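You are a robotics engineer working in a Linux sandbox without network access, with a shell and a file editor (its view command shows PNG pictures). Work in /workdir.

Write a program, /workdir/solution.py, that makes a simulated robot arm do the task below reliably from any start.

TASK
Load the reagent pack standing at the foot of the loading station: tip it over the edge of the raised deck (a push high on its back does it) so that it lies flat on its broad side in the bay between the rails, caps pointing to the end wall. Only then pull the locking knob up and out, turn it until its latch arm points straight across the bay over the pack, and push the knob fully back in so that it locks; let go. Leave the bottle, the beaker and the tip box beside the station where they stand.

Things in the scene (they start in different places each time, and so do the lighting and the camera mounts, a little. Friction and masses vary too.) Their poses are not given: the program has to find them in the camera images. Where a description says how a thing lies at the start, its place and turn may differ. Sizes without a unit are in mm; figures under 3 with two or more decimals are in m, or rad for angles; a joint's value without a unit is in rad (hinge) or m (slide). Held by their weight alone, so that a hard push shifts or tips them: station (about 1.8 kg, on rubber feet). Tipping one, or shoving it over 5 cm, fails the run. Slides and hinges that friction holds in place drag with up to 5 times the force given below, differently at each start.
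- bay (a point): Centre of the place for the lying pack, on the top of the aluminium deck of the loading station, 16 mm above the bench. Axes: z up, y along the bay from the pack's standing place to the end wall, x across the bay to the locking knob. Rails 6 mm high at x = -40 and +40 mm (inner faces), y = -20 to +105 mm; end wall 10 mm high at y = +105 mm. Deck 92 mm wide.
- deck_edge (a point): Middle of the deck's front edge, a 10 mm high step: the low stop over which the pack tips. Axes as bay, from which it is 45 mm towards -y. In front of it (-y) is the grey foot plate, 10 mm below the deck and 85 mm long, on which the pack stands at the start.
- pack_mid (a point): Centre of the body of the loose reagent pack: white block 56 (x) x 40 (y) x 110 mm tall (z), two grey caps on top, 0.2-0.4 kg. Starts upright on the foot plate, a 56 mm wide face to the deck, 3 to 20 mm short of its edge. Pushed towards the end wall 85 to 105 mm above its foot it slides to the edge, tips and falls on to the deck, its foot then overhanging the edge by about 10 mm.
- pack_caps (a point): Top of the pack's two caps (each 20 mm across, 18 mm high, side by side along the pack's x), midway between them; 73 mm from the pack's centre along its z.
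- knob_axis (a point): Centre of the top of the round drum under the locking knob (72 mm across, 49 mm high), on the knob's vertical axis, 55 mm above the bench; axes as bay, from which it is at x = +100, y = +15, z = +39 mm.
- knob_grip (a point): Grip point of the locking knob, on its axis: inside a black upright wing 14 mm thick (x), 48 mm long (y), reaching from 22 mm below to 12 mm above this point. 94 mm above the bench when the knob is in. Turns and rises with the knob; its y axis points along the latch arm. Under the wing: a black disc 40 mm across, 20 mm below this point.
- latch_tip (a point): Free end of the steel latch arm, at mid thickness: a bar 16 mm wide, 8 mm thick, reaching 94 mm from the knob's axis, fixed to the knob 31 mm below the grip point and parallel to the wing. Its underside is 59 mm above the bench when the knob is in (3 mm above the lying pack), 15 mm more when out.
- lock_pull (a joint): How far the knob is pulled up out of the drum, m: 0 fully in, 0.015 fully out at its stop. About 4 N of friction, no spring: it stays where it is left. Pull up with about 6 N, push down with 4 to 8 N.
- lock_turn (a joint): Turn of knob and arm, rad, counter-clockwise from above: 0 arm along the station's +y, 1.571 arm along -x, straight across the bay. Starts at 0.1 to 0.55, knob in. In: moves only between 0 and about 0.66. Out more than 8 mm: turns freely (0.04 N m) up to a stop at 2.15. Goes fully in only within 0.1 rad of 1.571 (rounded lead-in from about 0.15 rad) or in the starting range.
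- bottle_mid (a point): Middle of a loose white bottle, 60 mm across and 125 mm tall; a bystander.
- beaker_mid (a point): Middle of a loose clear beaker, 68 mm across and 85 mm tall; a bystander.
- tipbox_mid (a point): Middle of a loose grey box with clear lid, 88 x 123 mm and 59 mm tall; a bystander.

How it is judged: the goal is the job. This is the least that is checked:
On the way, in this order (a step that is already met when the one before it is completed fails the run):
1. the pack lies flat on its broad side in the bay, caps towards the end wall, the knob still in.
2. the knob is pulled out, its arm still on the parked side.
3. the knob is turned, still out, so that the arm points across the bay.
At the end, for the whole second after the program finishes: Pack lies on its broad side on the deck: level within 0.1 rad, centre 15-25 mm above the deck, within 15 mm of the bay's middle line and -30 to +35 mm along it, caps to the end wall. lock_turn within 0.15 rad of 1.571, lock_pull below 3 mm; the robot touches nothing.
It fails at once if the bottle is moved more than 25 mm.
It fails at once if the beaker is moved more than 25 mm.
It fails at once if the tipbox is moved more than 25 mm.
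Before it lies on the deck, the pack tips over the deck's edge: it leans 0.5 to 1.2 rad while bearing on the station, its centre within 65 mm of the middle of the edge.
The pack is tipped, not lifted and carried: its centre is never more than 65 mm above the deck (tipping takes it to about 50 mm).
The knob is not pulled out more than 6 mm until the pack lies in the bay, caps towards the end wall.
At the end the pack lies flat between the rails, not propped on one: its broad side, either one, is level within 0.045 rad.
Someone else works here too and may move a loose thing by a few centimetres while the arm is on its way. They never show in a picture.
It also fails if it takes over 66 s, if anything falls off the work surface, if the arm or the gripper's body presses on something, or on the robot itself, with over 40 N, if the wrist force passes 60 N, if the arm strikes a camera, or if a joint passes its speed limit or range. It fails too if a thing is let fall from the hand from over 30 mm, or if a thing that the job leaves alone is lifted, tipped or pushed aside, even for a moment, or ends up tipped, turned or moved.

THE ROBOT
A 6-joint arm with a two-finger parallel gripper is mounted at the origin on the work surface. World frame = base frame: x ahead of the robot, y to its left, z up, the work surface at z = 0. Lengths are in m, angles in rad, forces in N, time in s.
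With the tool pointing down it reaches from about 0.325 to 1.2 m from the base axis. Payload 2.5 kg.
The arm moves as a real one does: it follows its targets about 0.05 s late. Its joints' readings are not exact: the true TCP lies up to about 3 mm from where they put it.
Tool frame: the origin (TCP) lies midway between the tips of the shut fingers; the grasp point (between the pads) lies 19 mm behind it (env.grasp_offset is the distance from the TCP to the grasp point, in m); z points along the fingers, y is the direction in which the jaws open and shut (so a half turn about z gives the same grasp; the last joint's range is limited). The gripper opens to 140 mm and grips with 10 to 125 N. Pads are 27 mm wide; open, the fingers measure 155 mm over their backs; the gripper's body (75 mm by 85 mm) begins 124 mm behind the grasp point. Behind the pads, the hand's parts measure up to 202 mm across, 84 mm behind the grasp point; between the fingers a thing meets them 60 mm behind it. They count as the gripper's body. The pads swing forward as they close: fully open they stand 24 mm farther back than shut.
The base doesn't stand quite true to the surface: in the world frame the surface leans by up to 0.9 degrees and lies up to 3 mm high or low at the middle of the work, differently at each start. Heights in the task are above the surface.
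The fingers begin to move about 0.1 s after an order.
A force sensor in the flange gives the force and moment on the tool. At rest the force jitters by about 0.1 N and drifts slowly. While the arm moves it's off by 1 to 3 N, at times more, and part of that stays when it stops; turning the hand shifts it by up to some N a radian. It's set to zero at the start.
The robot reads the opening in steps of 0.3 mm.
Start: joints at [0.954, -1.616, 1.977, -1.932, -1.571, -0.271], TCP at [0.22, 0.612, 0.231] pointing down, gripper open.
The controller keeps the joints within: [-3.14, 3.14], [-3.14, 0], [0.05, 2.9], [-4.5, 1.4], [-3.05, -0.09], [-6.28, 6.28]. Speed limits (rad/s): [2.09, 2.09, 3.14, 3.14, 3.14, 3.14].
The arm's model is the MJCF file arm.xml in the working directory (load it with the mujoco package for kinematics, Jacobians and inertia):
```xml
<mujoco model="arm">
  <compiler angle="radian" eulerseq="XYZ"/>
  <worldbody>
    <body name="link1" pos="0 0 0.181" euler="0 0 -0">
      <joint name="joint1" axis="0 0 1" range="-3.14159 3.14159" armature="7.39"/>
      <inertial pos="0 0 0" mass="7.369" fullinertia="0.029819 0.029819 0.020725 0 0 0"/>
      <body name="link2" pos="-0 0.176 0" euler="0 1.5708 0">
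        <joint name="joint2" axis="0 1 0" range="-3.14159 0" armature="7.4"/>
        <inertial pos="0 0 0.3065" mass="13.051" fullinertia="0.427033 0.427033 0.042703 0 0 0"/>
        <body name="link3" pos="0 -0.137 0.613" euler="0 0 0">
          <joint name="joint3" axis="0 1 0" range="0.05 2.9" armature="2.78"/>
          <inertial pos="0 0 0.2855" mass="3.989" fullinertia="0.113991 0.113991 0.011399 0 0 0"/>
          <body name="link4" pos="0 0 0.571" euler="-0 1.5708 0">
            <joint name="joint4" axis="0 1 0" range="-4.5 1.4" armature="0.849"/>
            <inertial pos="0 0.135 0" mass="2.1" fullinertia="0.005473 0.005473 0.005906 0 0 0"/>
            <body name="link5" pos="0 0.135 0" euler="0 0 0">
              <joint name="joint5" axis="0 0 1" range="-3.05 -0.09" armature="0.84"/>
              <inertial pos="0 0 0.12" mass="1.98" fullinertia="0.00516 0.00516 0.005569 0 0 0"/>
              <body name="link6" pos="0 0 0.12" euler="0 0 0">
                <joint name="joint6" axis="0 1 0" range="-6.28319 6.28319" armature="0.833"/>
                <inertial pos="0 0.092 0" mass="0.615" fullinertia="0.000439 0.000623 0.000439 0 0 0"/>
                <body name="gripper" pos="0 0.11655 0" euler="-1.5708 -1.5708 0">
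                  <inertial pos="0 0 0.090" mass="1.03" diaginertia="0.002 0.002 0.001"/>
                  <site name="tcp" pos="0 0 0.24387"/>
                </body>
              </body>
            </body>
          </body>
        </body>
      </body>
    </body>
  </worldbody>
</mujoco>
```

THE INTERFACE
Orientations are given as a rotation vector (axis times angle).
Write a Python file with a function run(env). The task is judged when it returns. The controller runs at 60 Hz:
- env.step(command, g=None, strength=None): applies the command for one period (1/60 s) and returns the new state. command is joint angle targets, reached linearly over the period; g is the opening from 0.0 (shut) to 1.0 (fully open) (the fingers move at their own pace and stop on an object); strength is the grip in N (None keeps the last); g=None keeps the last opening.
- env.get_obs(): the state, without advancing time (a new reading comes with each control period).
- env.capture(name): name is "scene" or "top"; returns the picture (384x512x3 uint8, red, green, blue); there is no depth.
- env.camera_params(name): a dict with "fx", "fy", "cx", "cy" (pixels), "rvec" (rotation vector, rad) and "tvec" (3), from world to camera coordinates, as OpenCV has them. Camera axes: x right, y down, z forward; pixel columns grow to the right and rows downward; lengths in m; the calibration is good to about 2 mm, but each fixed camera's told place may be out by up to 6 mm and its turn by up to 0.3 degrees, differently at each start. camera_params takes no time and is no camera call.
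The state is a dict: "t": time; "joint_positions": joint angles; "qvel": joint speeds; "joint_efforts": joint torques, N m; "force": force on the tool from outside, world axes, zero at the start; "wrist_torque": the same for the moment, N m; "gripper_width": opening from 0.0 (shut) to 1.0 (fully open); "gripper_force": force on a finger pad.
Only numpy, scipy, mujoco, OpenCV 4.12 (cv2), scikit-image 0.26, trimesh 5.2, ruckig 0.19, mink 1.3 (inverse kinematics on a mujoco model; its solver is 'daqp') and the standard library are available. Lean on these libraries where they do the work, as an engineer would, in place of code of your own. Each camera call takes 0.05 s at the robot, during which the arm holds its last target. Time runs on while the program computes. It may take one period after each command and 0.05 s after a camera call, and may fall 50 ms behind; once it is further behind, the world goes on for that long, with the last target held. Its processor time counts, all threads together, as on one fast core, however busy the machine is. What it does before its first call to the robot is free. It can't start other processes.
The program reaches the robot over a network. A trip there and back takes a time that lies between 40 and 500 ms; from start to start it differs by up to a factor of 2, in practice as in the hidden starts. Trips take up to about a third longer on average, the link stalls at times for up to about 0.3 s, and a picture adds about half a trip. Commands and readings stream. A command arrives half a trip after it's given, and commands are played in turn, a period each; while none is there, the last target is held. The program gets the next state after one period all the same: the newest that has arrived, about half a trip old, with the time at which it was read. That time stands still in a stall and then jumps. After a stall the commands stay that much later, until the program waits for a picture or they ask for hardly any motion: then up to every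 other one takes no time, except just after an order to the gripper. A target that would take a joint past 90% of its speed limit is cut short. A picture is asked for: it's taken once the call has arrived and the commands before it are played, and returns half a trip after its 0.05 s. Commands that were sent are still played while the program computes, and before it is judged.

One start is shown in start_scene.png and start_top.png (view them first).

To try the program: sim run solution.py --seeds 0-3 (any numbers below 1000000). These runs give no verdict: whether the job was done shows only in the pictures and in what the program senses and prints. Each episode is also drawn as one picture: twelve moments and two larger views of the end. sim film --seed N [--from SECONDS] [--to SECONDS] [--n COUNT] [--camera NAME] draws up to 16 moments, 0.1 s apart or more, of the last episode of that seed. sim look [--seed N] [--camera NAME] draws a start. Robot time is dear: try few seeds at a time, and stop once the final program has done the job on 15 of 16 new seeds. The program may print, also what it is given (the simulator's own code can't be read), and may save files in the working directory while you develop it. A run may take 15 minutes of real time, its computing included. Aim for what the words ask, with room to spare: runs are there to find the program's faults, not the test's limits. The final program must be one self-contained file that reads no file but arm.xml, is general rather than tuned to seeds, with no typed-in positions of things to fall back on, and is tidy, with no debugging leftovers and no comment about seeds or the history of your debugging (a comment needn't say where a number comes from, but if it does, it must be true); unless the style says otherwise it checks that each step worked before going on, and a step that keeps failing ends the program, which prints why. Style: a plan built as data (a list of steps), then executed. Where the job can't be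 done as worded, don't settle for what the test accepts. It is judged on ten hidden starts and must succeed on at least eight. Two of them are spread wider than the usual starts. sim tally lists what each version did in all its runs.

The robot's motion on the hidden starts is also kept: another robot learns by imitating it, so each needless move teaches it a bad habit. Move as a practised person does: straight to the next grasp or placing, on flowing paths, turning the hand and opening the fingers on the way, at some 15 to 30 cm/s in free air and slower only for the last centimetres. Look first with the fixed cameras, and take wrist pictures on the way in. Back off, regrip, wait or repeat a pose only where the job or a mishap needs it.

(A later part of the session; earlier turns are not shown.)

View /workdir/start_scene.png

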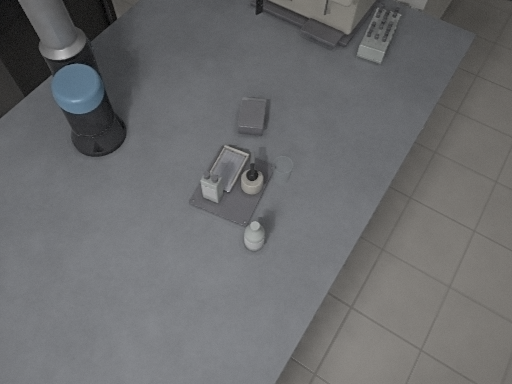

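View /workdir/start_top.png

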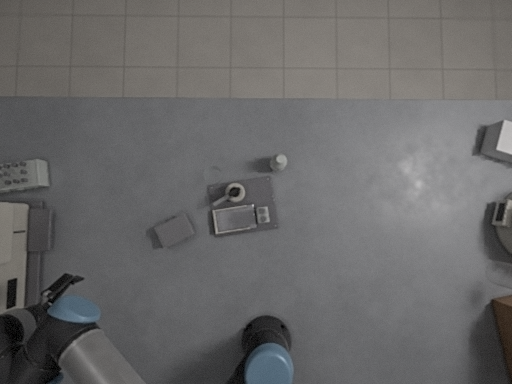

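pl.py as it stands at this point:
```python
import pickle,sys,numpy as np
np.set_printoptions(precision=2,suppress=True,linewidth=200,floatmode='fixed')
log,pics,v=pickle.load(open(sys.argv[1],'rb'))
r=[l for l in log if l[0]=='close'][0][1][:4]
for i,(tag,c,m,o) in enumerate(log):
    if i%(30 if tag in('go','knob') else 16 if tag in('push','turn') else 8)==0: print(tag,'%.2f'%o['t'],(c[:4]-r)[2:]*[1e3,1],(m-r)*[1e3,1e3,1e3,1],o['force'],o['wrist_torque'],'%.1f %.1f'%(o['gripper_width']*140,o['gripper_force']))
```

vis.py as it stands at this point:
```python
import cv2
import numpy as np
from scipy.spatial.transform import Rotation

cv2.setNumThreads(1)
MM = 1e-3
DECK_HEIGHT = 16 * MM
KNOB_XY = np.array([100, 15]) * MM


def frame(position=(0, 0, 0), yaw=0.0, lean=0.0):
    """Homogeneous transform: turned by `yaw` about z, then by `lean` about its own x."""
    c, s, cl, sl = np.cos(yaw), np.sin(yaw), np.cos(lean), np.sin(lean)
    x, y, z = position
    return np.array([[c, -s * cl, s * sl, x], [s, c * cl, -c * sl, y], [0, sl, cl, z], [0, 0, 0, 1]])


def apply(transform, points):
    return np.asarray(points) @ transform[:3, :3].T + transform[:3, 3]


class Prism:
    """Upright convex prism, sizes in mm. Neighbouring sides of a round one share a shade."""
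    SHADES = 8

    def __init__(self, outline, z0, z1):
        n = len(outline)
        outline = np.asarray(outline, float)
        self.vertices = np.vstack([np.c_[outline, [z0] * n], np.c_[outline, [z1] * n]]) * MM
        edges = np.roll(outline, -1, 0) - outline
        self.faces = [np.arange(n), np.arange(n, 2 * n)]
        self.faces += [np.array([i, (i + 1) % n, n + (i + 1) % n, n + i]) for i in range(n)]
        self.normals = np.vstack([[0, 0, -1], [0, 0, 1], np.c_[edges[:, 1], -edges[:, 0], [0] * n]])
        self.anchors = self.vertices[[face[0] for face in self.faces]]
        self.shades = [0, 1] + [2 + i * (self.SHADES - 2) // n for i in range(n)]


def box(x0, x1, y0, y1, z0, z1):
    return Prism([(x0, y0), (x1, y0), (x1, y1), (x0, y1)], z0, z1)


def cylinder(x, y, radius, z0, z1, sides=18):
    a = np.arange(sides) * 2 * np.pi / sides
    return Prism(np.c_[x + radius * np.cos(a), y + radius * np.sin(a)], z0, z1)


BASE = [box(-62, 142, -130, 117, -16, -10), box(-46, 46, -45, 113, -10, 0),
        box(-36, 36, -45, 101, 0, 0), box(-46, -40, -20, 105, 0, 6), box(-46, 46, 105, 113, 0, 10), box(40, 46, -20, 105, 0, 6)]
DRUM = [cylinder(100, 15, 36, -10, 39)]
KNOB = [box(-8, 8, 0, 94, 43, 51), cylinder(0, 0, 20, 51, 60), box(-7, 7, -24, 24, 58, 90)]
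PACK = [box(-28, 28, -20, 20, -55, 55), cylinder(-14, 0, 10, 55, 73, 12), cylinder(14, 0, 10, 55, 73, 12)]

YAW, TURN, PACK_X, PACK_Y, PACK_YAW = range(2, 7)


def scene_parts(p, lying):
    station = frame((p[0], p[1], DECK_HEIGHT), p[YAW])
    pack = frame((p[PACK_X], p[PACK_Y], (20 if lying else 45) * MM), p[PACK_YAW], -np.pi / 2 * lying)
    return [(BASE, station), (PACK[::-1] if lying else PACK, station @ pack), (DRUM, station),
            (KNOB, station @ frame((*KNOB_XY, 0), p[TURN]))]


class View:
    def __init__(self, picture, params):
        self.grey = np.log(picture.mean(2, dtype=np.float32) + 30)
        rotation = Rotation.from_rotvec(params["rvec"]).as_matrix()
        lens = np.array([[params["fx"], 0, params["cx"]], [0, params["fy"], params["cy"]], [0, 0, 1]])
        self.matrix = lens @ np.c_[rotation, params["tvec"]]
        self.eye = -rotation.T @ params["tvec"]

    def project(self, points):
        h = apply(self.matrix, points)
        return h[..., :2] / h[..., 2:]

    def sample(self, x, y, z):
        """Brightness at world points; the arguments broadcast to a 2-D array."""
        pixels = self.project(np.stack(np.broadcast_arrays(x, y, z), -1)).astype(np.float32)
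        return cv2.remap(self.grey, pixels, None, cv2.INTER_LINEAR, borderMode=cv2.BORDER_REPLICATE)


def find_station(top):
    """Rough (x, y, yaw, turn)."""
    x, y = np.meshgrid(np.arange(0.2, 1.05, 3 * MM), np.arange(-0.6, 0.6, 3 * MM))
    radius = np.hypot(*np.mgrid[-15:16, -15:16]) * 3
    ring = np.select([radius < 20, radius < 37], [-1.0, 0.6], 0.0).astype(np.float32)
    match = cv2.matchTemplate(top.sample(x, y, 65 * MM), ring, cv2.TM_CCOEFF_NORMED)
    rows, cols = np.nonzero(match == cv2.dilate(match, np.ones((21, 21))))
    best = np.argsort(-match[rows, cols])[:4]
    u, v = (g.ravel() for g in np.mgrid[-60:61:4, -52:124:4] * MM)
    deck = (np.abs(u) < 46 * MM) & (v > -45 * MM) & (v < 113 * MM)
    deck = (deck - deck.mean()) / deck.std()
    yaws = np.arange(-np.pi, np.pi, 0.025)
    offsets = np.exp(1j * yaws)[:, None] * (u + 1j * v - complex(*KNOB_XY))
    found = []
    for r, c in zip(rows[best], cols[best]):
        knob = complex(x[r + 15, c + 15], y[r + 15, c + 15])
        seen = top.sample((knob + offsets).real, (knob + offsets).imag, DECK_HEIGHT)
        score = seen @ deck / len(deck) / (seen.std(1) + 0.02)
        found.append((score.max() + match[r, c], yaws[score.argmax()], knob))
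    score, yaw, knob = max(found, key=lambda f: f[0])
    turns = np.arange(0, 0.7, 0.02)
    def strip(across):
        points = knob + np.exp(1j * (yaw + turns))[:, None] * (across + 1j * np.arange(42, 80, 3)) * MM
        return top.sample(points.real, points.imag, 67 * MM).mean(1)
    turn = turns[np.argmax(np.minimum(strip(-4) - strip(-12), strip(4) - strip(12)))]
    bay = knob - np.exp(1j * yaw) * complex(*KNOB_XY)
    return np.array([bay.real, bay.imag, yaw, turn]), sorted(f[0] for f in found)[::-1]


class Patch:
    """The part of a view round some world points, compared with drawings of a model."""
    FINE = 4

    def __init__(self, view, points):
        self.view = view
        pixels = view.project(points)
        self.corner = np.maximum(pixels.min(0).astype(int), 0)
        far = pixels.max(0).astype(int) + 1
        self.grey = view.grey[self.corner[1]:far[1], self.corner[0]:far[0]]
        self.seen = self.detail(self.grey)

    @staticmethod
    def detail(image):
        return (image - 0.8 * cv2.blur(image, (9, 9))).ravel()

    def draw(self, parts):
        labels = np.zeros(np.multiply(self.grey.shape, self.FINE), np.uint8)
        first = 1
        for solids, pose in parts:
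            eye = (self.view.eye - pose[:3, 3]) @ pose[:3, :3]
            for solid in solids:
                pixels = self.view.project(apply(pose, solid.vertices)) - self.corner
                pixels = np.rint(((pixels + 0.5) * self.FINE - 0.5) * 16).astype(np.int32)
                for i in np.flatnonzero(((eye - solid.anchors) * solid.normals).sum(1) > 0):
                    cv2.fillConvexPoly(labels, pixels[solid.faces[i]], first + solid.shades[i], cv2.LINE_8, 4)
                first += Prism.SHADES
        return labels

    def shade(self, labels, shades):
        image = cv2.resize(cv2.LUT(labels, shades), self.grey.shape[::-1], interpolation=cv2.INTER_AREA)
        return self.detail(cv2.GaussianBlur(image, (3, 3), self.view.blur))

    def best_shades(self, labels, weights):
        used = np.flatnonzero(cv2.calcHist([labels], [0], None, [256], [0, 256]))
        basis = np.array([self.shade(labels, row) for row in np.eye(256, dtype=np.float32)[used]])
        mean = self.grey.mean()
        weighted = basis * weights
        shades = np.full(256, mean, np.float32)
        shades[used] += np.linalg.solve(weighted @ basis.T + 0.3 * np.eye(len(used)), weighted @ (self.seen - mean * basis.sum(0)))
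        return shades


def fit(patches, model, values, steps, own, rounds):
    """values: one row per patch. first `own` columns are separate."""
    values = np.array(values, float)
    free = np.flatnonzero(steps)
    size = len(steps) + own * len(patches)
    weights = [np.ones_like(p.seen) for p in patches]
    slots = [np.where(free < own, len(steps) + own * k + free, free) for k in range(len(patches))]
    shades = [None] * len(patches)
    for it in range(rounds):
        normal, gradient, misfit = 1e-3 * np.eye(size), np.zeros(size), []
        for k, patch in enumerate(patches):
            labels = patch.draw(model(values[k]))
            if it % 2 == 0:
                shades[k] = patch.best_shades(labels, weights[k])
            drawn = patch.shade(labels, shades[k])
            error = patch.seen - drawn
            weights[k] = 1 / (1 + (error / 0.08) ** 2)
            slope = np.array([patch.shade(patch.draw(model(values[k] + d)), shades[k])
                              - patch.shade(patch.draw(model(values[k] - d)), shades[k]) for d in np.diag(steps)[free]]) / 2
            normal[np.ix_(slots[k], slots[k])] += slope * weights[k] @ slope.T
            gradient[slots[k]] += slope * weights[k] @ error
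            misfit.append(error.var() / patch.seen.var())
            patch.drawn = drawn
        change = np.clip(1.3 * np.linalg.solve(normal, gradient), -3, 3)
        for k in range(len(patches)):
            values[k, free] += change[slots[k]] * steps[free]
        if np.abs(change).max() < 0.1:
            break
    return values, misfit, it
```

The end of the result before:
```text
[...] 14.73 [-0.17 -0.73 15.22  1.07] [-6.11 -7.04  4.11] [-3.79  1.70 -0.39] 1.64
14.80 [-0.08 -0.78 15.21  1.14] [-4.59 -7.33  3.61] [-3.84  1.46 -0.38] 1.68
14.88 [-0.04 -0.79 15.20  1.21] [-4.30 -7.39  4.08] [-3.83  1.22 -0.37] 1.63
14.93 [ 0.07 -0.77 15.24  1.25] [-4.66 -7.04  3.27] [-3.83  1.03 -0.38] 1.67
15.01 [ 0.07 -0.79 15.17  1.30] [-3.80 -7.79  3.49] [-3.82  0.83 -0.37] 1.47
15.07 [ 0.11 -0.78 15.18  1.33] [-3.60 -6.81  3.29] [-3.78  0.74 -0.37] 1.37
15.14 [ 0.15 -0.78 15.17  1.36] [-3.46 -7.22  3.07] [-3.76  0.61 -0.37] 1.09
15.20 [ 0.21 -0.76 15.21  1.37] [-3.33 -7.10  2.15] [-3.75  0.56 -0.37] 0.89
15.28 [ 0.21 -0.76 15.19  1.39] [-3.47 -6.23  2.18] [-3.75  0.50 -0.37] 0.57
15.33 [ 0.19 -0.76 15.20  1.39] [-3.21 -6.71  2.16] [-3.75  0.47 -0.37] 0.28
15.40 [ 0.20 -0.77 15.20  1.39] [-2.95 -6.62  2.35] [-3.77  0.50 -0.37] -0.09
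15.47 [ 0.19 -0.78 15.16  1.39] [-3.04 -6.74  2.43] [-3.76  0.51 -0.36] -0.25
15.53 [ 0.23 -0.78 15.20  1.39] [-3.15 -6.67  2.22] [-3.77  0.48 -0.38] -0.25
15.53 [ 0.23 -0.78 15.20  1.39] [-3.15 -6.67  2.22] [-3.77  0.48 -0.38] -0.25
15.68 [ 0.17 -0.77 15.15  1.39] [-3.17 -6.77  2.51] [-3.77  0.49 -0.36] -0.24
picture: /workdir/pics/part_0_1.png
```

```bash
cd /workdir; cat > idn.py <<'E'
import pickle,numpy as np,mujoco,cv2
np.set_printoptions(precision=3,suppress=True,linewidth=200)
m=mujoco.MjModel.from_xml_path('arm.xml');d=mujoco.MjData(m)
AA=[];BB=[]
from scipy.optimize import nnls
for f in('788857','301788','161695'):
    log,pics,v=pickle.load(open(f'data/e{f}.pkl','rb'))
    r=[l for l in log if l[0]=='close'][0][3]
    A=[];B=[];lev=[]
    for i,(tag,c,x,o) in enumerate(log):
        if tag in('close','firm','pull','turn','in') and np.abs(log[i-18][1]-c).max()<2e-5:
            F=o['force']-r['force'];T=o['wrist_torque']-r['wrist_torque']
            if tag in('close','firm'):lev.append((F[0],-T[1]));lev.append((F[1],T[0]))
            F=np.r_[-T[1]/.35,T[0]/.35,F[2]]
            d.qpos[:]=o['joint_positions'];mujoco.mj_forward(m,d);J=np.zeros((3,6));mujoco.mj_jacSite(m,d,J,None,0)
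            A.append(J*(J.T@F));B.append(x[:3]-c[:3])
    A=np.vstack(A);B=np.hstack(B);AA.append(A);BB.append(B);lev=np.array(lev)
    G=np.array([[1,0,0],[1,0,0],[0,1,0],[0,0,1],[0,0,1],[0,0,1.]])
    k=nnls(A@G,B)[0];print(f,1/k,(B-A@G@k).std()*1e3,B.std()*1e3,'lever',lev[:,0]@lev[:,1]/(lev[:,0]@lev[:,0]))
A=np.vstack(AA);B=np.hstack(BB);k=nnls(A@G,B)[0];print(1/k,(B-A@G@k).std()*1e3);k=nnls(A[:,:5],B)[0];print(1/k,(B-A[:,:5]@k).std()*1e3)
log,pics,v=pickle.load(open('data/e301788.pkl','rb'))
for n,(x,y) in(('top',(257,184)),('scene',(254,210))):
    a=[np.float32(p[n].mean(2)[y-12:y+12,x-12:x+12]) for p in pics]
    print(n,[cv2.findTransformECC(a[0],b,np.eye(2,3,dtype=np.float32),0)[1][:,2] for b in a[1:]])
E
python idn.py
```

```text
788857 [12748.856  6557.908  2763.086] 0.06236632823359535 0.34866464898966454 lever 0.3506538684375019
301788 [11022.263  7505.424  2718.526] 0.08577523201696688 0.25765064197009213 lever 0.31912772159321007
161695 [13161.063  6588.505  2825.225] 0.06148825704963004 0.42093561733374635 lever 0.36979116894509
[12900.559  6688.74   2762.345] 0.0732628245163905
[11154.617 13428.977  6536.817  2918.116  2802.238] 0.07193935905046317
top [array([-0.915,  0.585], dtype=float32), array([-0.986,  0.554], dtype=float32), array([0.045, 0.141], dtype=float32), array([-1.506, -1.903], dtype=float32)]
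scene [array([-0.222, -0.252], dtype=float32), array([-0.194, -0.262], dtype=float32), array([-0.282, -0.351], dtype=float32), array([ 3.535, -0.117], dtype=float32)]
```

```bash
cd /workdir; cat > solution.py <<'E'
"""Tip the reagent pack into the loading station's bay, then lock the latch over it.

The station, knob and pack are located by fitting a drawn model to the two fixed cameras.
While it holds the knob the hand yields sideways, so that the station stays where it stands.
The job is the list PLAN at the end of this file; run() executes it and checks every step.
"""
from dataclasses import dataclass
from typing import Callable, Optional

import cv2
import mujoco
import numpy as np
import ruckig
from scipy.interpolate import BSpline
from scipy.spatial.transform import Rotation

cv2.setNumThreads(1)

MM = 1e-3
DT = 1 / 60

# The station, in the frame of the bay.
DECK_HEIGHT = 16 * MM
KNOB_XY = np.array([100, 15]) * MM
KNOB_STROKE = 15 * MM
LOCKED_TURN = np.pi / 2
PACK_WIDTH = 56 * MM
PACK_AT_EDGE = -65 * MM         # y of the upright pack's centre when it touches the deck

# Fingertip places in the frame of the bay, and hand settings.
PUSH_HEIGHT = 80 * MM
PUSH_END = -45 * MM             # well past the pack's point of balance
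PUSH_LEAN = 0.25                # keeps the wrist out of the top camera's view of the pack
PUSH_OPENING = 22 * MM          # two fingertips, set apart, keep the pack square
STAND_OFF = 80 * MM             # leaves room for a pack that was moved meanwhile
GRIP_HEIGHT = 67 * MM
KNOB_OPENING = 36 * MM
LIGHT_GRIP, FIRM_GRIP = 10, 60  # N
FREE_SPEED = 0.28               # m/s
NEAR_SPEED = 0.06               # m/s

# Identified from logged contact forces and deflections of this arm.
JOINT_STIFFNESS = np.array([12900, 12900, 6700, 2800, 2800, 2800])  # N m/rad
WRIST_LEVER = 0.35              # wrist moment per side force at the pads, m


def frame(position=(0, 0, 0), yaw=0.0, lean=0.0):
    """Homogeneous transform: turned by `yaw` about z, then by `lean` about its own x."""
    c, s, cl, sl = np.cos(yaw), np.sin(yaw), np.cos(lean), np.sin(lean)
    x, y, z = position
    return np.array([[c, -s * cl, s * sl, x], [s, c * cl, -c * sl, y], [0, sl, cl, z], [0, 0, 0, 1]])


def apply(transform, points):
    return np.asarray(points) @ transform[:3, :3].T + transform[:3, 3]


# ---------------------------------------------------------------- model of the station

class Prism:
    """Upright convex prism, sizes in mm. Neighbouring sides of a round one share a shade."""
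    SHADES = 8

    def __init__(self, outline, z0, z1):
        n = len(outline)
        outline = np.asarray(outline, float)
        edges = np.roll(outline, -1, 0) - outline
        self.vertices = np.vstack([np.c_[outline, [z0] * n], np.c_[outline, [z1] * n]]) * MM
        self.faces = [np.arange(n), np.arange(n, 2 * n)]
        self.faces += [np.array([i, (i + 1) % n, n + (i + 1) % n, n + i]) for i in range(n)]
        self.normals = np.vstack([[0, 0, -1], [0, 0, 1], np.c_[edges[:, 1], -edges[:, 0], [0] * n]])
        self.anchors = self.vertices[[face[0] for face in self.faces]]
        self.shades = [0, 1] + [2 + i * (self.SHADES - 2) // n for i in range(n)]


def box(x0, x1, y0, y1, z0, z1):
    return Prism([(x0, y0), (x1, y0), (x1, y1), (x0, y1)], z0, z1)


def cylinder(x, y, radius, z0, z1, sides=18):
    a = np.arange(sides) * 2 * np.pi / sides
    return Prism(np.c_[x + radius * np.cos(a), y + radius * np.sin(a)], z0, z1)


BASE = [box(-62, 142, -130, 117, -16, -10),     # foot plate
        box(-46, 46, -45, 113, -10, 0),         # deck
        box(-36, 36, -45, 101, 0, 0),           # its middle, clear of the rails' shadows
        box(-46, -40, -20, 105, 0, 6), box(-46, 46, 105, 113, 0, 10), box(40, 46, -20, 105, 0, 6)]
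DRUM = [cylinder(*KNOB_XY / MM, 36, -10, 39)]
KNOB = [box(-8, 8, 0, 94, 43, 51), cylinder(0, 0, 20, 51, 60), box(-7, 7, -24, 24, 58, 90)]
PACK = [box(-28, 28, -20, 20, -55, 55), cylinder(-14, 0, 10, 55, 73, 12), cylinder(14, 0, 10, 55, 73, 12)]
SURROUND = np.array([(-75, -145, -16), (155, -145, -16), (155, 130, -16), (-75, 130, -16),
                     (-80, -150, 120), (80, -150, 120), (-80, -40, 120), (100, 120, 60)]) * MM

# A layout is a vector: the bay's pose in the world, the knob's turn, the pack's pose in the bay frame.
BAY_X, BAY_Y, BAY_YAW, TURN, PACK_X, PACK_Y, PACK_YAW = range(7)
LAYOUT_STEPS = np.array([1.5 * MM, 1.5 * MM, 0.015, 0.03, 1.5 * MM, 1.5 * MM, 0.04])


def bay_frame(layout):
    return frame((layout[BAY_X], layout[BAY_Y], DECK_HEIGHT), layout[BAY_YAW])


def pack_frame(layout, lying):
    height, lean = (20 * MM, -np.pi / 2) if lying else (45 * MM, 0.0)
    return bay_frame(layout) @ frame((layout[PACK_X], layout[PACK_Y], height), layout[PACK_YAW], lean)


def posed_parts(layout, lying):
    """(solids, pose) pairs in drawing order."""
    bay = bay_frame(layout)
    return [(BASE, bay), (PACK[::-1] if lying else PACK, pack_frame(layout, lying)),
            (DRUM, bay), (KNOB, bay @ frame((*KNOB_XY, 0), layout[TURN]))]


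# ---------------------------------------------------------------- vision

class View:
    """One picture, as log brightness, with its camera."""
    BLUR = {"top": 0.7, "scene": 0.5}  # pixels

    def __init__(self, env, name):
        params = env.camera_params(name)
        rotation = Rotation.from_rotvec(params["rvec"]).as_matrix()
        lens = np.array([[params["fx"], 0, params["cx"]], [0, params["fy"], params["cy"]], [0, 0, 1]])
        self.matrix = lens @ np.c_[rotation, params["tvec"]]
        self.eye = -rotation.T @ params["tvec"]
        self.focal = params["fx"]
        self.blur = self.BLUR[name]
        self.grey = np.log(cv2.cvtColor(env.capture(name), cv2.COLOR_RGB2GRAY) + np.float32(30))

    def project(self, points):
        h = apply(self.matrix, points)
        return h[..., :2] / h[..., 2:]

    def sample(self, xy, z):
        """Brightness at height z over a 2-D array of places x + iy."""
        pixels = self.project(np.dstack([xy.real, xy.imag, np.full(xy.shape, z)])).astype(np.float32)
        return cv2.remap(self.grey, pixels, None, cv2.INTER_LINEAR, borderMode=cv2.BORDER_REPLICATE)


class Patch:
    """The part of a view round the station, to be compared with drawings of the model."""
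    FINE = 4  # drawings are supersampled

    def __init__(self, view, layout, arm_spheres):
        self.view = view
        pixels = view.project(apply(bay_frame(layout), SURROUND))
        self.corner = np.maximum(pixels.min(0).astype(int), 0)
        far = pixels.max(0).astype(int) + 1
        grey = view.grey[self.corner[1]:far[1], self.corner[0]:far[0]]
        visible = np.ones_like(grey)
        for centre, radius in arm_spheres:
            column, row = np.rint(view.project(centre) - self.corner)
            size = view.focal * radius / apply(view.matrix, centre)[2]
            cv2.circle(visible, (int(column), int(row)), int(size) + 2, 0, -1)
        self.mean = (grey * visible).sum() / (visible.sum() + 1)
        self.grey = np.where(visible, grey, self.mean)
        self.visible = visible.ravel()
        self.seen = self.detail(self.grey)

    @staticmethod
    def detail(image):
        return (image - 0.8 * cv2.blur(image, (9, 9))).ravel()

    def draw(self, parts):
        """Picture in which each face has its own label; the bench is 0."""
        labels = np.zeros(np.multiply(self.grey.shape, self.FINE), np.uint8)
        first = 1
        for solids, pose in parts:
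            eye = (self.view.eye - pose[:3, 3]) @ pose[:3, :3]
            for solid in solids:
                pixels = self.view.project(apply(pose, solid.vertices)) - self.corner
                pixels = np.rint(((pixels + 0.5) * self.FINE - 0.5) * 16).astype(np.int32)
                for i in np.flatnonzero(((eye - solid.anchors) * solid.normals).sum(1) > 0):
                    cv2.fillConvexPoly(labels, pixels[solid.faces[i]], first + solid.shades[i], shift=4)
                first += Prism.SHADES
        return labels

    def paint(self, labels, shades):
        image = cv2.resize(cv2.LUT(labels, shades), self.grey.shape[::-1], interpolation=cv2.INTER_AREA)
        return cv2.GaussianBlur(image, (3, 3), self.view.blur)

    def render(self, layout, lying, shades):
        return self.detail(self.paint(self.draw(posed_parts(layout, lying)), shades))

    def best_shades(self, layout, lying, weights):
        """The lighting is unknown, so each face gets the brightness that explains the picture best."""
        labels = self.draw(posed_parts(layout, lying))
        used = np.flatnonzero(cv2.calcHist([labels], [0], None, [256], [0, 256]))
        basis = np.array([self.detail(self.paint(labels, one)) for one in np.eye(256, dtype=np.float32)[used]])
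        weighted = basis * weights
        shades = np.full(256, self.mean, np.float32)
        shades[used] += np.linalg.solve(weighted @ basis.T + 0.3 * np.eye(len(used)),
                                        weighted @ (self.seen - self.mean * basis.sum(0)))
        return shades

    def misfit(self, layout, lying):
        error = self.seen - self.render(layout, lying, self.best_shades(layout, lying, self.visible))
        return self.visible @ error ** 2


def find_station(top):
    """Rough layout and a score up to 2: a dark knob on a light drum, with the bright deck beside it."""
    cell, half = 3 * MM, 15
    grid = np.arange(0.2, 1.05, cell) + 1j * np.arange(-0.6, 0.6, cell)[:, None]
    radius = np.hypot(*np.mgrid[-half:half + 1, -half:half + 1]) * cell
    ring = np.select([radius < 20 * MM, radius < 37 * MM], [-1.0, 0.6]).astype(np.float32)
    match = cv2.matchTemplate(top.sample(grid, 65 * MM), ring, cv2.TM_CCOEFF_NORMED)
    rows, columns = np.nonzero(match == cv2.dilate(match, np.ones((21, 21))))
    best = np.argsort(-match[rows, columns])[:3]

    x, y = (g.ravel() for g in np.mgrid[-60:61:5, -52:124:6] * MM)
    deck = (np.abs(x) < 46 * MM) & (y > -45 * MM) & (y < 113 * MM)
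    deck = (deck - deck.mean()) / deck.std() / len(deck)
    yaws = np.arange(-np.pi, np.pi, 0.025)
    from_knob = np.exp(1j * yaws)[:, None] * (x + 1j * y - complex(*KNOB_XY))
    candidates = []
    for row, column in zip(rows[best], columns[best]):
        knob = grid[row + half, column + half]
        seen = top.sample(knob + from_knob, DECK_HEIGHT)
        scores = seen @ deck / (seen.std(1) + 0.02)
        candidates.append((scores.max() + match[row, column], yaws[scores.argmax()], knob))
    score, yaw, knob = max(candidates, key=lambda candidate: candidate[0])

    turns = np.arange(0, 0.7, 0.02)
    heading = np.exp(1j * (yaw + turns))[:, None] * MM
    strips = [top.sample(knob + heading * (across + 1j * np.arange(42, 80, 3)), 67 * MM).mean(1)
              for across in (-12, -4, 4, 12)]
    turn = turns[np.argmax(np.minimum(strips[1] - strips[0], strips[2] - strips[3]))]
    bay = knob - np.exp(1j * yaw) * complex(*KNOB_XY)
    return np.array([bay.real, bay.imag, yaw, turn, 0, PACK_AT_EDGE, 0]), score


def find_upright_pack(top, layout):
    """Layout with the pack's rough pose on the foot plate, and a score up to 1."""
    shades = np.zeros(256, np.float32)
    shades[1:] = 0.4
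    shades[2] = 1.0  # the white top face
    layout = np.r_[layout[:PACK_X], 0, PACK_AT_EDGE, 0]
    shifts = np.mgrid[-54:55:2, -60:5:2, 0:1].reshape(3, -1).T * MM
    head = np.array([0, PACK_AT_EDGE, 100 * MM])
    bay = bay_frame(layout)
    moves = top.view.project(apply(bay, head + shifts)) - top.view.project(apply(bay, head))
    candidates = []
    for yaw in np.linspace(-0.5, 0.5, 5):
        layout[PACK_YAW] = yaw
        drawn = top.paint(top.draw([(PACK, pack_frame(layout, False))]), shades)
        near = (drawn > 0.002).astype(np.uint8)
        left, upper, width, height = cv2.boundingRect(near)
        crop = np.s_[upper:upper + height, left:left + width]
        match = cv2.matchTemplate(top.grey - top.mean, drawn[crop], cv2.TM_CCOEFF_NORMED, mask=near[crop])
        match = np.nan_to_num(match, posinf=0, neginf=0)
        scores = cv2.remap(match, np.float32([moves + (left, upper)]), None, cv2.INTER_LINEAR)[0]
        candidates.append((layout + np.r_[np.zeros(PACK_X), shifts[scores.argmax()]], scores.max()))
    return max(candidates, key=lambda candidate: candidate[1])


def fit_layout(patches, layouts, lying, rounds=6):
    """Robust Gauss-Newton fit, one layout for each patch.

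    The cameras' calibration errors differ, so each has its own bay position; the rest is shared.
    """
    layouts = np.array(layouts)
    shared = len(LAYOUT_STEPS) - 2
    size = shared + 2 * len(patches)
    slots = np.array([np.r_[shared + 2 * k, shared + 2 * k + 1, :shared] for k in range(len(patches))])
    weights = [patch.visible for patch in patches]
    for count in range(rounds):
        if count % 2 == 0:
            shades = [p.best_shades(layout, lying, w) for p, layout, w in zip(patches, layouts, weights)]
        normal, gradient = 1e-3 * np.eye(size), np.zeros(size)
        for k, patch in enumerate(patches):
            error = patch.seen - patch.render(layouts[k], lying, shades[k])
            weights[k] = patch.visible / (1 + (error / 0.08) ** 2)
            slope = np.array([patch.render(layouts[k] + step, lying, shades[k])
                              - patch.render(layouts[k] - step, lying, shades[k])
                              for step in np.diag(LAYOUT_STEPS)]) / 2
            normal[np.ix_(slots[k], slots[k])] += slope * weights[k] @ slope.T
            gradient[slots[k]] += slope * weights[k] @ error
        change = np.clip(1.3 * np.linalg.solve(normal, gradient), -3, 3)
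        layouts += change[slots] * LAYOUT_STEPS
        if np.abs(change).max() < 0.15:
            break
    return layouts


class Tracker:
    """Keeps the station's layout, averaged over the cameras, up to date."""

    def __init__(self, env, arm):
        self.env, self.arm = env, arm
        self.layout = None
        self.bias = {name: np.zeros(len(LAYOUT_STEPS)) for name in View.BLUR}
        self.station_seen = self.pack_stands = self.pack_lies = False

    def look(self, names):
        return {name: View(self.env, name) for name in names}

    def refine(self, views, guess, lying):
        """Fitted layout and its misfit. Two views also tell how each camera is off their mean."""
        patches = [Patch(view, guess, self.arm.spheres()) for view in views.values()]
        layouts = fit_layout(patches, [guess + self.bias[name] for name in views], lying)
        return patches, layouts

    def find_standing(self, *names):
        """Search afresh for the station and the upright pack."""
        views = self.look(names)
        guess, score = find_station(views["top"])
        self.station_seen = score > 0.95
        if not self.station_seen:
            return
        guess, score = find_upright_pack(Patch(views["top"], guess, self.arm.spheres()), guess)
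        self.pack_stands = score > 0.45
        _, layouts = self.refine(views, guess - self.bias["top"], False)
        if len(views) > 1:
            self.bias = dict(zip(views, layouts - layouts.mean(0)))
        self.accept(views, layouts)

    def find_lying(self, turn):
        """Fit with the pack in the bay, and test that against a pack that still stands."""
        views = self.look(self.bias)
        pack = self.layout[PACK_X:] if self.pack_lies else (self.layout[PACK_X], 0, 0)
        patches, layouts = self.refine(views, np.r_[self.layout[:TURN], turn, pack], True)
        standing = layouts.copy()
        standing[:, PACK_X:] = self.layout[PACK_X], PACK_AT_EDGE, 0
        self.pack_lies = (sum(p.misfit(layout, True) for p, layout in zip(patches, layouts))
                          < sum(p.misfit(layout, False) for p, layout in zip(patches, standing)))
        self.accept(views, layouts)

    def accept(self, views, layouts):
        self.layout = np.mean(layouts - [self.bias[name] for name in views], axis=0)


# ---------------------------------------------------------------- motion

def profile(*legs, acceleration=0.9):
    """Jerk-limited progress from 0, one value per period, over (end, top speed) legs with no stop between."""
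    plan, trajectory = ruckig.InputParameter(1), ruckig.Trajectory(1)
    plan.max_acceleration, plan.max_jerk = [acceleration], [8 * acceleration]
    plan.current_position = [0.0]
    time = DT
    for (end, speed), end_speed in zip(legs, [leg[1] for leg in legs[1:]] + [0.0]):
        plan.target_position, plan.target_velocity = [end], [min(speed, end_speed)]
        plan.max_velocity = [speed]
        ruckig.Ruckig(1).calculate(plan, trajectory)
        while time < trajectory.duration:
            yield trajectory.at_time(time)[0][0]
            time += DT
        time -= trajectory.duration
        plan.current_position, plan.current_velocity = plan.target_position, plan.target_velocity
    yield legs[-1][0]


class Arm:
    """Streams hand poses (x, y, z, yaw, lean); at zero angles the hand points down and opens along x."""
    FULL_OPENING = 140 * MM
    HAND_DOWN = np.array([[0.0, 1, 0], [1, 0, 0], [0, 0, -1]])

    def __init__(self, env):
        self.env = env
        self.model = mujoco.MjModel.from_xml_path("arm.xml")
        self.data = mujoco.MjData(self.model)
        self.jacobian = np.zeros((6, 6))
        self.opening, self.strength = self.FULL_OPENING, FIRM_GRIP
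        self.load, self.load_zero = np.zeros(3), np.zeros(3)
        self.read(env.get_obs())
        self.joints = np.array(self.state["joint_positions"])
        self.target = np.r_[self.position, self.yaw, 0]

    def forward(self, joints):
        self.data.qpos[:] = joints
        mujoco.mj_kinematics(self.model, self.data)
        return self.data.site_xpos[0].copy(), self.data.site_xmat[0].reshape(3, 3) @ self.HAND_DOWN

    def read(self, state):
        self.state = state
        self.position, rotation = self.forward(state["joint_positions"])
        self.yaw = np.arctan2(rotation[1, 0], rotation[0, 0])
        self.width = state["gripper_width"] * self.FULL_OPENING
        # Side forces are taken from the moment, which drifts far less as the hand turns.
        moment = state["wrist_torque"]
        load = np.array([-moment[1] / WRIST_LEVER, moment[0] / WRIST_LEVER, state["force"][2]])
        self.load += 0.4 * (load - self.load)

    @property
    def force(self):
        """Force on the fingers of the downward hand since the last tare."""
        return self.load - self.load_zero

    def tare(self):
        self.load_zero = self.load.copy()

    def sag(self, force):
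        """How far a force on the fingers pushes the hand off its target."""
        return self.jacobian[:3] @ (force @ self.jacobian[:3] / JOINT_STIFFNESS)

    def spheres(self):
        """(centre, radius) pairs that cover forearm, wrist and hand, to mask them in pictures."""
        tip, rotation = self.forward(self.joints)
        links = self.data.xpos[3:]
        cover = [(centre, 0.065) for a, b in zip(links, links[1:])
                 for centre in np.linspace(a, b, 2 + int(np.linalg.norm(b - a) / 0.05))]
        cover += [(b + 0.3 * (b - a), 0.06) for a, b in ((links[1], links[2]), (links[4], links[3]))]
        hand = [(0, 230, 48), (0, 190, 48), (15, 150, 40), (35, 110, 32), (28, 75, 26), (18, 45, 20), (14, 15, 18)]
        return cover + [(tip + rotation @ (side * x, 0, z) * MM, radius * MM)
                        for x, z, radius in hand for side in (-1, 1)]

    def step(self, pose):
        self.target = np.array(pose)
        wanted = frame(yaw=pose[3], lean=pose[4])[:3, :3]
        for _ in range(2):
            position, rotation = self.forward(self.joints)
            mujoco.mj_comPos(self.model, self.data)
            mujoco.mj_jacSite(self.model, self.data, self.jacobian[:3], self.jacobian[3:], 0)
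            error = np.r_[pose[:3] - position, Rotation.from_matrix(wanted @ rotation.T).as_rotvec()]
            self.joints = self.joints + np.linalg.solve(self.jacobian, error)
        self.read(self.env.step(self.joints, self.opening / self.FULL_OPENING, self.strength))

    def move(self, *poses, gentle=0.0, speed=FREE_SPEED):
        """One smooth curve to the last pose, drawn towards the others; its last `gentle` metres are slow."""
        points = np.array([self.target, *poses])
        degree = min(3, len(poses))
        knots = np.r_[[0] * degree, np.linspace(0, 1, len(points) - degree + 1), [1] * degree]
        curve = BSpline(knots, points, degree)
        along = np.linspace(0, 1, 400)
        pieces = np.diff(curve(along), axis=0) * (1, 1, 1, 0.1, 0.1)
        length = np.r_[0, np.linalg.norm(pieces, axis=1).cumsum()]
        legs = [(length[-1], NEAR_SPEED if gentle else speed)]
        if gentle and length[-1] > gentle + 10 * MM:
            legs.insert(0, (length[-1] - gentle, speed))
        for distance in profile(*legs):
            self.step(curve(np.interp(distance, length, along)))

    def wait_for(self, condition, timeout=1.0):
        for _ in range(round(timeout / DT)):
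            if condition():
                break
            self.step(self.target)

    def open_to(self, opening):
        self.opening = opening
        self.wait_for(lambda: self.width > opening - 12 * MM)


class KnobHold:
    """Works the knob with a hand that yields sideways.

    Each reading tells where the hand would be free of side force. Aiming at that place, and not
    integrating the force, is stable however late the readings come. If the wing is gripped off
    its axis, the place goes round a small circle as the knob turns; that is learnt and anticipated.
    """
    FINGER_GIVE = 0.04 * MM  # per N of side force
    DEAD_BAND = 0.6          # N

    def __init__(self, arm):
        self.arm = arm
        self.height, self.yaw = arm.target[2:4]
        self.lift = 0.0
        self.place, self.heading = complex(*arm.target[:2]), np.exp(1j * self.yaw)
        self.off_axis = 0j
        self.sag = np.zeros(3)

    @property
    def rise(self):
        """Measured height of the hand above where it took hold."""
        return self.arm.position[2] - self.height

    def step(self, yielding=True):
        arm = self.arm
        self.sag += 0.3 * (arm.sag(arm.force * (0, 0, 1)) - self.sag)
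        if yielding:
            side = complex(*arm.force[:2])
            heading = np.exp(1j * arm.yaw)
            self.place += self.off_axis * (heading - self.heading)
            self.heading = heading
            gain = 0.3 * np.clip(abs(side) / self.DEAD_BAND - 1, 0, 1)
            self.place += gain * (complex(*arm.position[:2]) + self.FINGER_GIVE * side - self.place)
        aim = self.place + self.off_axis * (np.exp(1j * self.yaw) - self.heading) - complex(*self.sag[:2])
        arm.step(np.array([aim.real, aim.imag, self.height + self.lift, self.yaw, 0]))

    def relax(self, timeout=1.5):
        """Yield in all directions until the station bears its own weight and nothing pushes on it."""
        for _ in range(round(timeout / DT)):
            if np.abs(self.arm.force).max() < 2.0:
                break
            self.lift += 0.3 * (self.rise + 0.01 * MM * self.arm.force[2] - self.lift)
            self.step()

    def close(self):
        """Shut the fingers slowly, so that the hand centres itself on the wing, then grip hard."""
        arm = self.arm
        arm.strength = LIGHT_GRIP
        start = arm.opening
        for closed in profile((start - 26 * MM, 0.06), (start - 9 * MM, 0.011)):
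            arm.opening = start - closed
            self.step()
        arm.opening, arm.strength = 0.0, FIRM_GRIP
        for _ in range(round(1.0 / DT)):
            if arm.state["gripper_force"] > 0.8 * FIRM_GRIP:
                break
            self.step()
        self.relax()
        self.height, self.lift = self.height + self.rise, self.lift - self.rise

    def pull(self):
        """Draw the knob to its stop, going further by as much as the arm sags under the drag."""
        stretch = 0.0
        for lift in profile((KNOB_STROKE, 0.02), acceleration=0.1):
            stretch += 0.1 * (np.clip(-self.sag[2], 0, 2.5 * MM) - stretch)
            self.lift = lift + stretch
            self.step(yielding=False)
        for _ in range(round(0.8 / DT)):
            if self.rise > KNOB_STROKE - 0.6 * MM:
                break
            self.step(yielding=False)
        self.relax()

    def turn_to(self, yaw):
        start, track = self.yaw, []
        for turned in profile((yaw - start, 0.7), acceleration=0.8):
            self.yaw = start + turned
            self.step()
            track.append((self.heading, self.place))
            headings, places = (track - np.mean(track, axis=0)).T
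            self.off_axis = np.vdot(headings, places) / (np.vdot(headings, headings) + 0.05)
        for _ in range(round(0.8 / DT)):
            if abs(self.arm.yaw - yaw) < 0.03:
                break
            self.step()

    def press(self):
        """Push the knob down until it meets a stop. The target's lead over the hand bounds the force."""
        drag = None
        start = self.rise
        for _ in range(round(5.0 / DT)):
            push = self.arm.force[2]
            if start - self.rise > 1.5 * MM and self.rise > 10 * MM:
                drag = push
            if push > (26 if drag is None else max(drag, 0) + (4 if self.rise < 2 * MM else 12)):
                break
            lead = self.sag[2] + np.interp(self.rise, (1 * MM, 6 * MM), (0.7 * MM, 2.0 * MM))
            self.lift -= np.clip(self.lift - (self.rise - lead), 0, 0.012 * DT)
            self.step()
        self.depth = self.rise
        self.relax()


# ---------------------------------------------------------------- the job

class Job:
    """The plan's actions, and its checks, which return what is wrong or None."""

    def __init__(self, env):
        self.arm = Arm(env)
        self.tracker = Tracker(env, self.arm)
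        self.hold = None

    @property
    def layout(self):
        return self.tracker.layout

    def pose(self, x, y, z, turn=0.0, lean=0.0):
        """Hand pose in the world from one in the bay's frame."""
        return np.r_[apply(bay_frame(self.layout), (x, y, z)), self.layout[BAY_YAW] + turn, lean]

    def raised(self, z):
        """The present hand pose, at height z above the deck."""
        return np.r_[self.arm.target[:2], DECK_HEIGHT + z, self.arm.target[3:]]

    # Actions.

    def survey(self):
        self.tracker.find_standing("top", "scene")

    def reach_behind_pack(self):
        x, y = self.layout[[PACK_X, PACK_Y]]
        self.arm.opening = PUSH_OPENING
        over = self.pose(x, y - STAND_OFF + 10 * MM, 185 * MM, lean=PUSH_LEAN)
        midway = 0.25 * self.raised(200 * MM) + 0.75 * over
        self.arm.move(midway, over, self.pose(x, y - STAND_OFF, 100 * MM, lean=PUSH_LEAN))
        self.tracker.find_standing("top")

    def tip_pack(self):
        x, y = self.layout[[PACK_X, PACK_Y]]
        path = [self.pose(x, along, PUSH_HEIGHT, lean=PUSH_LEAN) for along in (y - 65 * MM, y - 45 * MM, PUSH_END)]
        self.arm.move(*path, gentle=PUSH_END - (y - 45 * MM))
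        self.look_at_bay()

    def look_at_bay(self):
        self.tracker.find_lying(self.layout[TURN])

    def grip_knob(self):
        arm, turn = self.arm, self.layout[TURN]
        arm.opening = KNOB_OPENING
        over = self.pose(*KNOB_XY, 130 * MM, turn)
        arm.move(0.6 * self.raised(135 * MM) + 0.4 * over, over, self.pose(*KNOB_XY, 105 * MM, turn),
                 self.pose(*KNOB_XY, 90 * MM, turn), self.pose(*KNOB_XY, GRIP_HEIGHT, turn), gentle=30 * MM)
        arm.wait_for(lambda: abs(arm.position[2] - arm.target[2]) < 0.1 * MM and np.abs(arm.state["qvel"]).max() < 0.005, 0.6)
        arm.tare()
        self.hold = KnobHold(arm)
        self.hold.close()

    def pull_knob(self):
        self.hold.pull()

    def turn_knob(self):
        self.hold.turn_to(self.layout[BAY_YAW] + LOCKED_TURN)

    def press_knob(self):
        self.hold.press()

    def let_go(self):
        self.arm.open_to(KNOB_OPENING)
        self.arm.move(self.raised(135 * MM))
        self.look_at_latch()

    def look_at_latch(self):
        self.tracker.find_lying(LOCKED_TURN)

    # Checks.

    def check_nothing(self):
        return None


@dataclass(frozen=True)
class Step:
    name: str
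    action: Callable
    check: Callable


PLAN = [Step(f.__name__, f, Job.check_nothing) for f in (Job.survey, Job.reach_behind_pack, Job.tip_pack, Job.grip_knob, Job.pull_knob, Job.turn_knob, Job.press_knob, Job.let_go)]


def run(env):
    job = Job(env)
    for step in PLAN:
        step.action(job)
E
cat > tail.py <<'E'

# ---- development logging
import pickle, dataclasses
_run = run
def run(env):
    global PLAN
    np.set_printoptions(precision=3,suppress=True,linewidth=200)
    L=dict(log=[],pics=[],tag='')
    st=Arm.step
    def step(s,p):
        st(s,p);L['log'].append((L['tag'],s.target,np.r_[s.position,s.yaw],s.force,s.opening,s.state));L['q']=s.joints
    Arm.step=step
    class E:
        def __getattr__(s,k): return getattr(env,k)
        def capture(s,n):
            im=env.capture(n);L['pics'].append((L['tag'],n,im,env.camera_params(n),L.get('q')));return im
    def wrap(f):
        def g(job):
            L['tag']=f.__name__;n=len(L['log']);k=len(L['pics']);f(job);t=job.tracker
            s='%-18s t=%.1f '%(f.__name__,job.arm.state['t'])
            if len(L['pics'])>k: s+='%s %d%d%d'%((t.layout*[1e3,1e3,1,1,1e3,1e3,1]).round(3),t.station_seen,t.pack_stands,t.pack_lies)
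            elif job.hold:
                F=np.array([l[3] for l in L['log'][n:] if l[4]<.03]);s+='side %.1f fz %.1f..%.1f rise %.1f w %.1f off %.1f'%(np.hypot(*F.T[:2]).max(),F[:,2].min(),F[:,2].max(),job.hold.rise*1e3,job.arm.width*1e3,abs(job.hold.off_axis)*1e3)
            print(s);L.setdefault('lay',t.layout)
        return g
    PLAN=[dataclasses.replace(s,**{k:wrap(getattr(s,k)) for k in('action','remedy') if getattr(s,k,None)}) for s in PLAN]
    try:_run(E())
    finally:
        name='/workdir/data/r%06d.pkl'%(int(abs(env.camera_params('top')['tvec'][0])*1e9)%1000000);print(name);pickle.dump(L,open(name,'wb'))
E
cat > pl.py <<'E'
import pickle,sys,numpy as np,cv2
R=[]
for f in sys.argv[1:]:
    log=pickle.load(open(f,'rb'))['log'];i=[k for k,l in enumerate(log) if l[0]=='grip_knob' and l[4]<.0359][0];log=log[i-15:-25]
    r=log[15][1][:4];im=np.full((480,1500,3),255,np.uint8);sx=1500/len(log)
    def P(v,y0,s,c,t=1): cv2.polylines(im,[np.int32(np.c_[np.arange(len(v))*sx,y0-s*np.array(v)])],False,c,t,cv2.LINE_AA)
    for k in range(-20,21,5):P([k]*len(log),130,5,(225,)*3 if k else (120,)*3)
    for k in range(-5,16,5):P([k]*len(log),420,10,(225,)*3 if k else (120,)*3)
    for a,c in enumerate([(0,0,255),(0,160,0),(255,0,0)]):
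        P([l[3][a] for l in log],130,5,c,2);P([(l[2][a]-r[a])*1e3 for l in log],420,10,c,2);P([(l[1][a]-r[a])*1e3 for l in log],420,10,c)
    P([l[5]['gripper_width']*140-14 for l in log],420,10,(0,0,0));P([l[2][3]-r[3] for l in log],420,100,(200,0,200))
    for k in range(1,len(log)):
        if log[k][0]!=log[k-1][0]:cv2.line(im,(int(k*sx),0),(int(k*sx),480),(0,0,0));cv2.putText(im,log[k][0],(int(k*sx),15),0,.5,0)
    cv2.putText(im,f,(0,15),0,.5,0);im[-2:]=0;R.append(im)
cv2.imwrite('z.png',np.vstack(R))
E
cat solution.py tail.py > dev.py; sim run dev.py --seeds 1-3; python pl.py data/r301788.pkl data/r161695.pkl data/r887113.pkl
```

View /workdir/z.png

```text
seed 1: ran (18.72 s, 0.57 s of it while the program computed)
  peaks (forces smoothed over 0.04 s; joint_speed as a share of its limit): {'wrist_N': 21.03, 'joint_speed': 0.42}
  printed:
    survey             t=0.0 [417.347 115.508   0.219   0.178   2.951 -76.286   0.068] 110
    reach_behind_pack  t=3.5 [417.497 115.143   0.222   0.194   3.901 -74.864   0.059] 110
    tip_pack           t=5.5 [416.779 115.612   0.219   0.179   2.574  -7.817   0.013] 111
    grip_knob          t=9.8 side 4.5 fz -2.1..6.5 rise 0.0 w 11.5 off 0.0
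    pull_knob          t=11.2 side 6.0 fz -10.5..4.9 rise 15.0 w 11.5 off 0.0
    turn_knob          t=14.2 side 4.3 fz -3.1..3.1 rise 15.0 w 11.5 off 10.9
    press_knob         t=16.1 side 6.9 fz -4.7..20.0 rise 0.0 w 11.5 off 10.9
    let_go             t=17.0 [414.377 118.875   0.206   1.556   3.37  -16.68    0.009] 111
    /workdir/data/r301788.pkl
seed 2: ran (20.83 s, 0.62 s of it while the program computed)
  peaks (forces smoothed over 0.04 s; joint_speed as a share of its limit): {'wrist_N': 23.54, 'joint_speed': 0.38}
  printed:
    survey             t=0.0 [588.285 -85.603  -0.29    0.284  -1.646 -76.26   -0.077] 110
    reach_behind_pack  t=4.4 [588.091 -85.627  -0.29    0.245  -0.19  -76.209  -0.07 ] 110
    tip_pack           t=6.4 [587.824 -84.978  -0.288   0.254  -0.899  -6.472   0.058] 111
    grip_knob          t=11.2 side 10.6 fz -0.2..10.8 rise 0.0 w 11.1 off 0.0
    pull_knob          t=12.8 side 10.0 fz -14.8..7.9 rise 14.8 w 11.1 off 0.0
    turn_knob          t=15.7 side 3.2 fz -3.5..1.4 rise 14.8 w 11.1 off 5.5
    press_knob         t=18.0 side 7.5 fz -4.9..23.0 rise -0.0 w 11.1 off 5.5
    let_go             t=18.9 [586.815 -84.628  -0.287   1.563  -3.944  -6.354   0.071] 111
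    /workdir/data/r161695.pkl
seed 3: ran (19.58 s, 0.5 s of it while the program computed)
  peaks (forces smoothed over 0.04 s; joint_speed as a share of its limit): {'wrist_N': 23.6, 'joint_speed': 0.42}
  printed:
    survey             t=0.0 [452.777  31.908   0.063   0.428  -5.03  -77.804  -0.026] 110
    reach_behind_pack  t=3.7 [453.03   31.927   0.056   0.441  -5.758 -77.933  -0.051] 110
    tip_pack           t=5.8 [453.46   31.326   0.06    0.432  -5.769  -6.697   0.03 ] 111
    grip_knob          t=10.2 side 4.3 fz -0.3..5.8 rise 0.0 w 11.1 off 0.0
    pull_knob          t=11.7 side 10.5 fz -15.0..8.2 rise 14.6 w 11.1 off 0.0
    turn_knob          t=14.3 side 3.6 fz -4.2..0.9 rise 14.6 w 11.1 off 2.5
    press_knob         t=16.9 side 5.9 fz -4.9..23.3 rise -0.0 w 11.1 off 2.5
    let_go             t=17.9 [457.142  28.769   0.061   1.573  -5.433  -6.42    0.   ] 111
    /workdir/data/r887113.pkl
seed 1 drawn, picture: /workdir/pics/film_18_1.png
seed 2 drawn, picture: /workdir/pics/film_18_2.png
seed 3 drawn, picture: /workdir/pics/film_18_3.png
3 run
```

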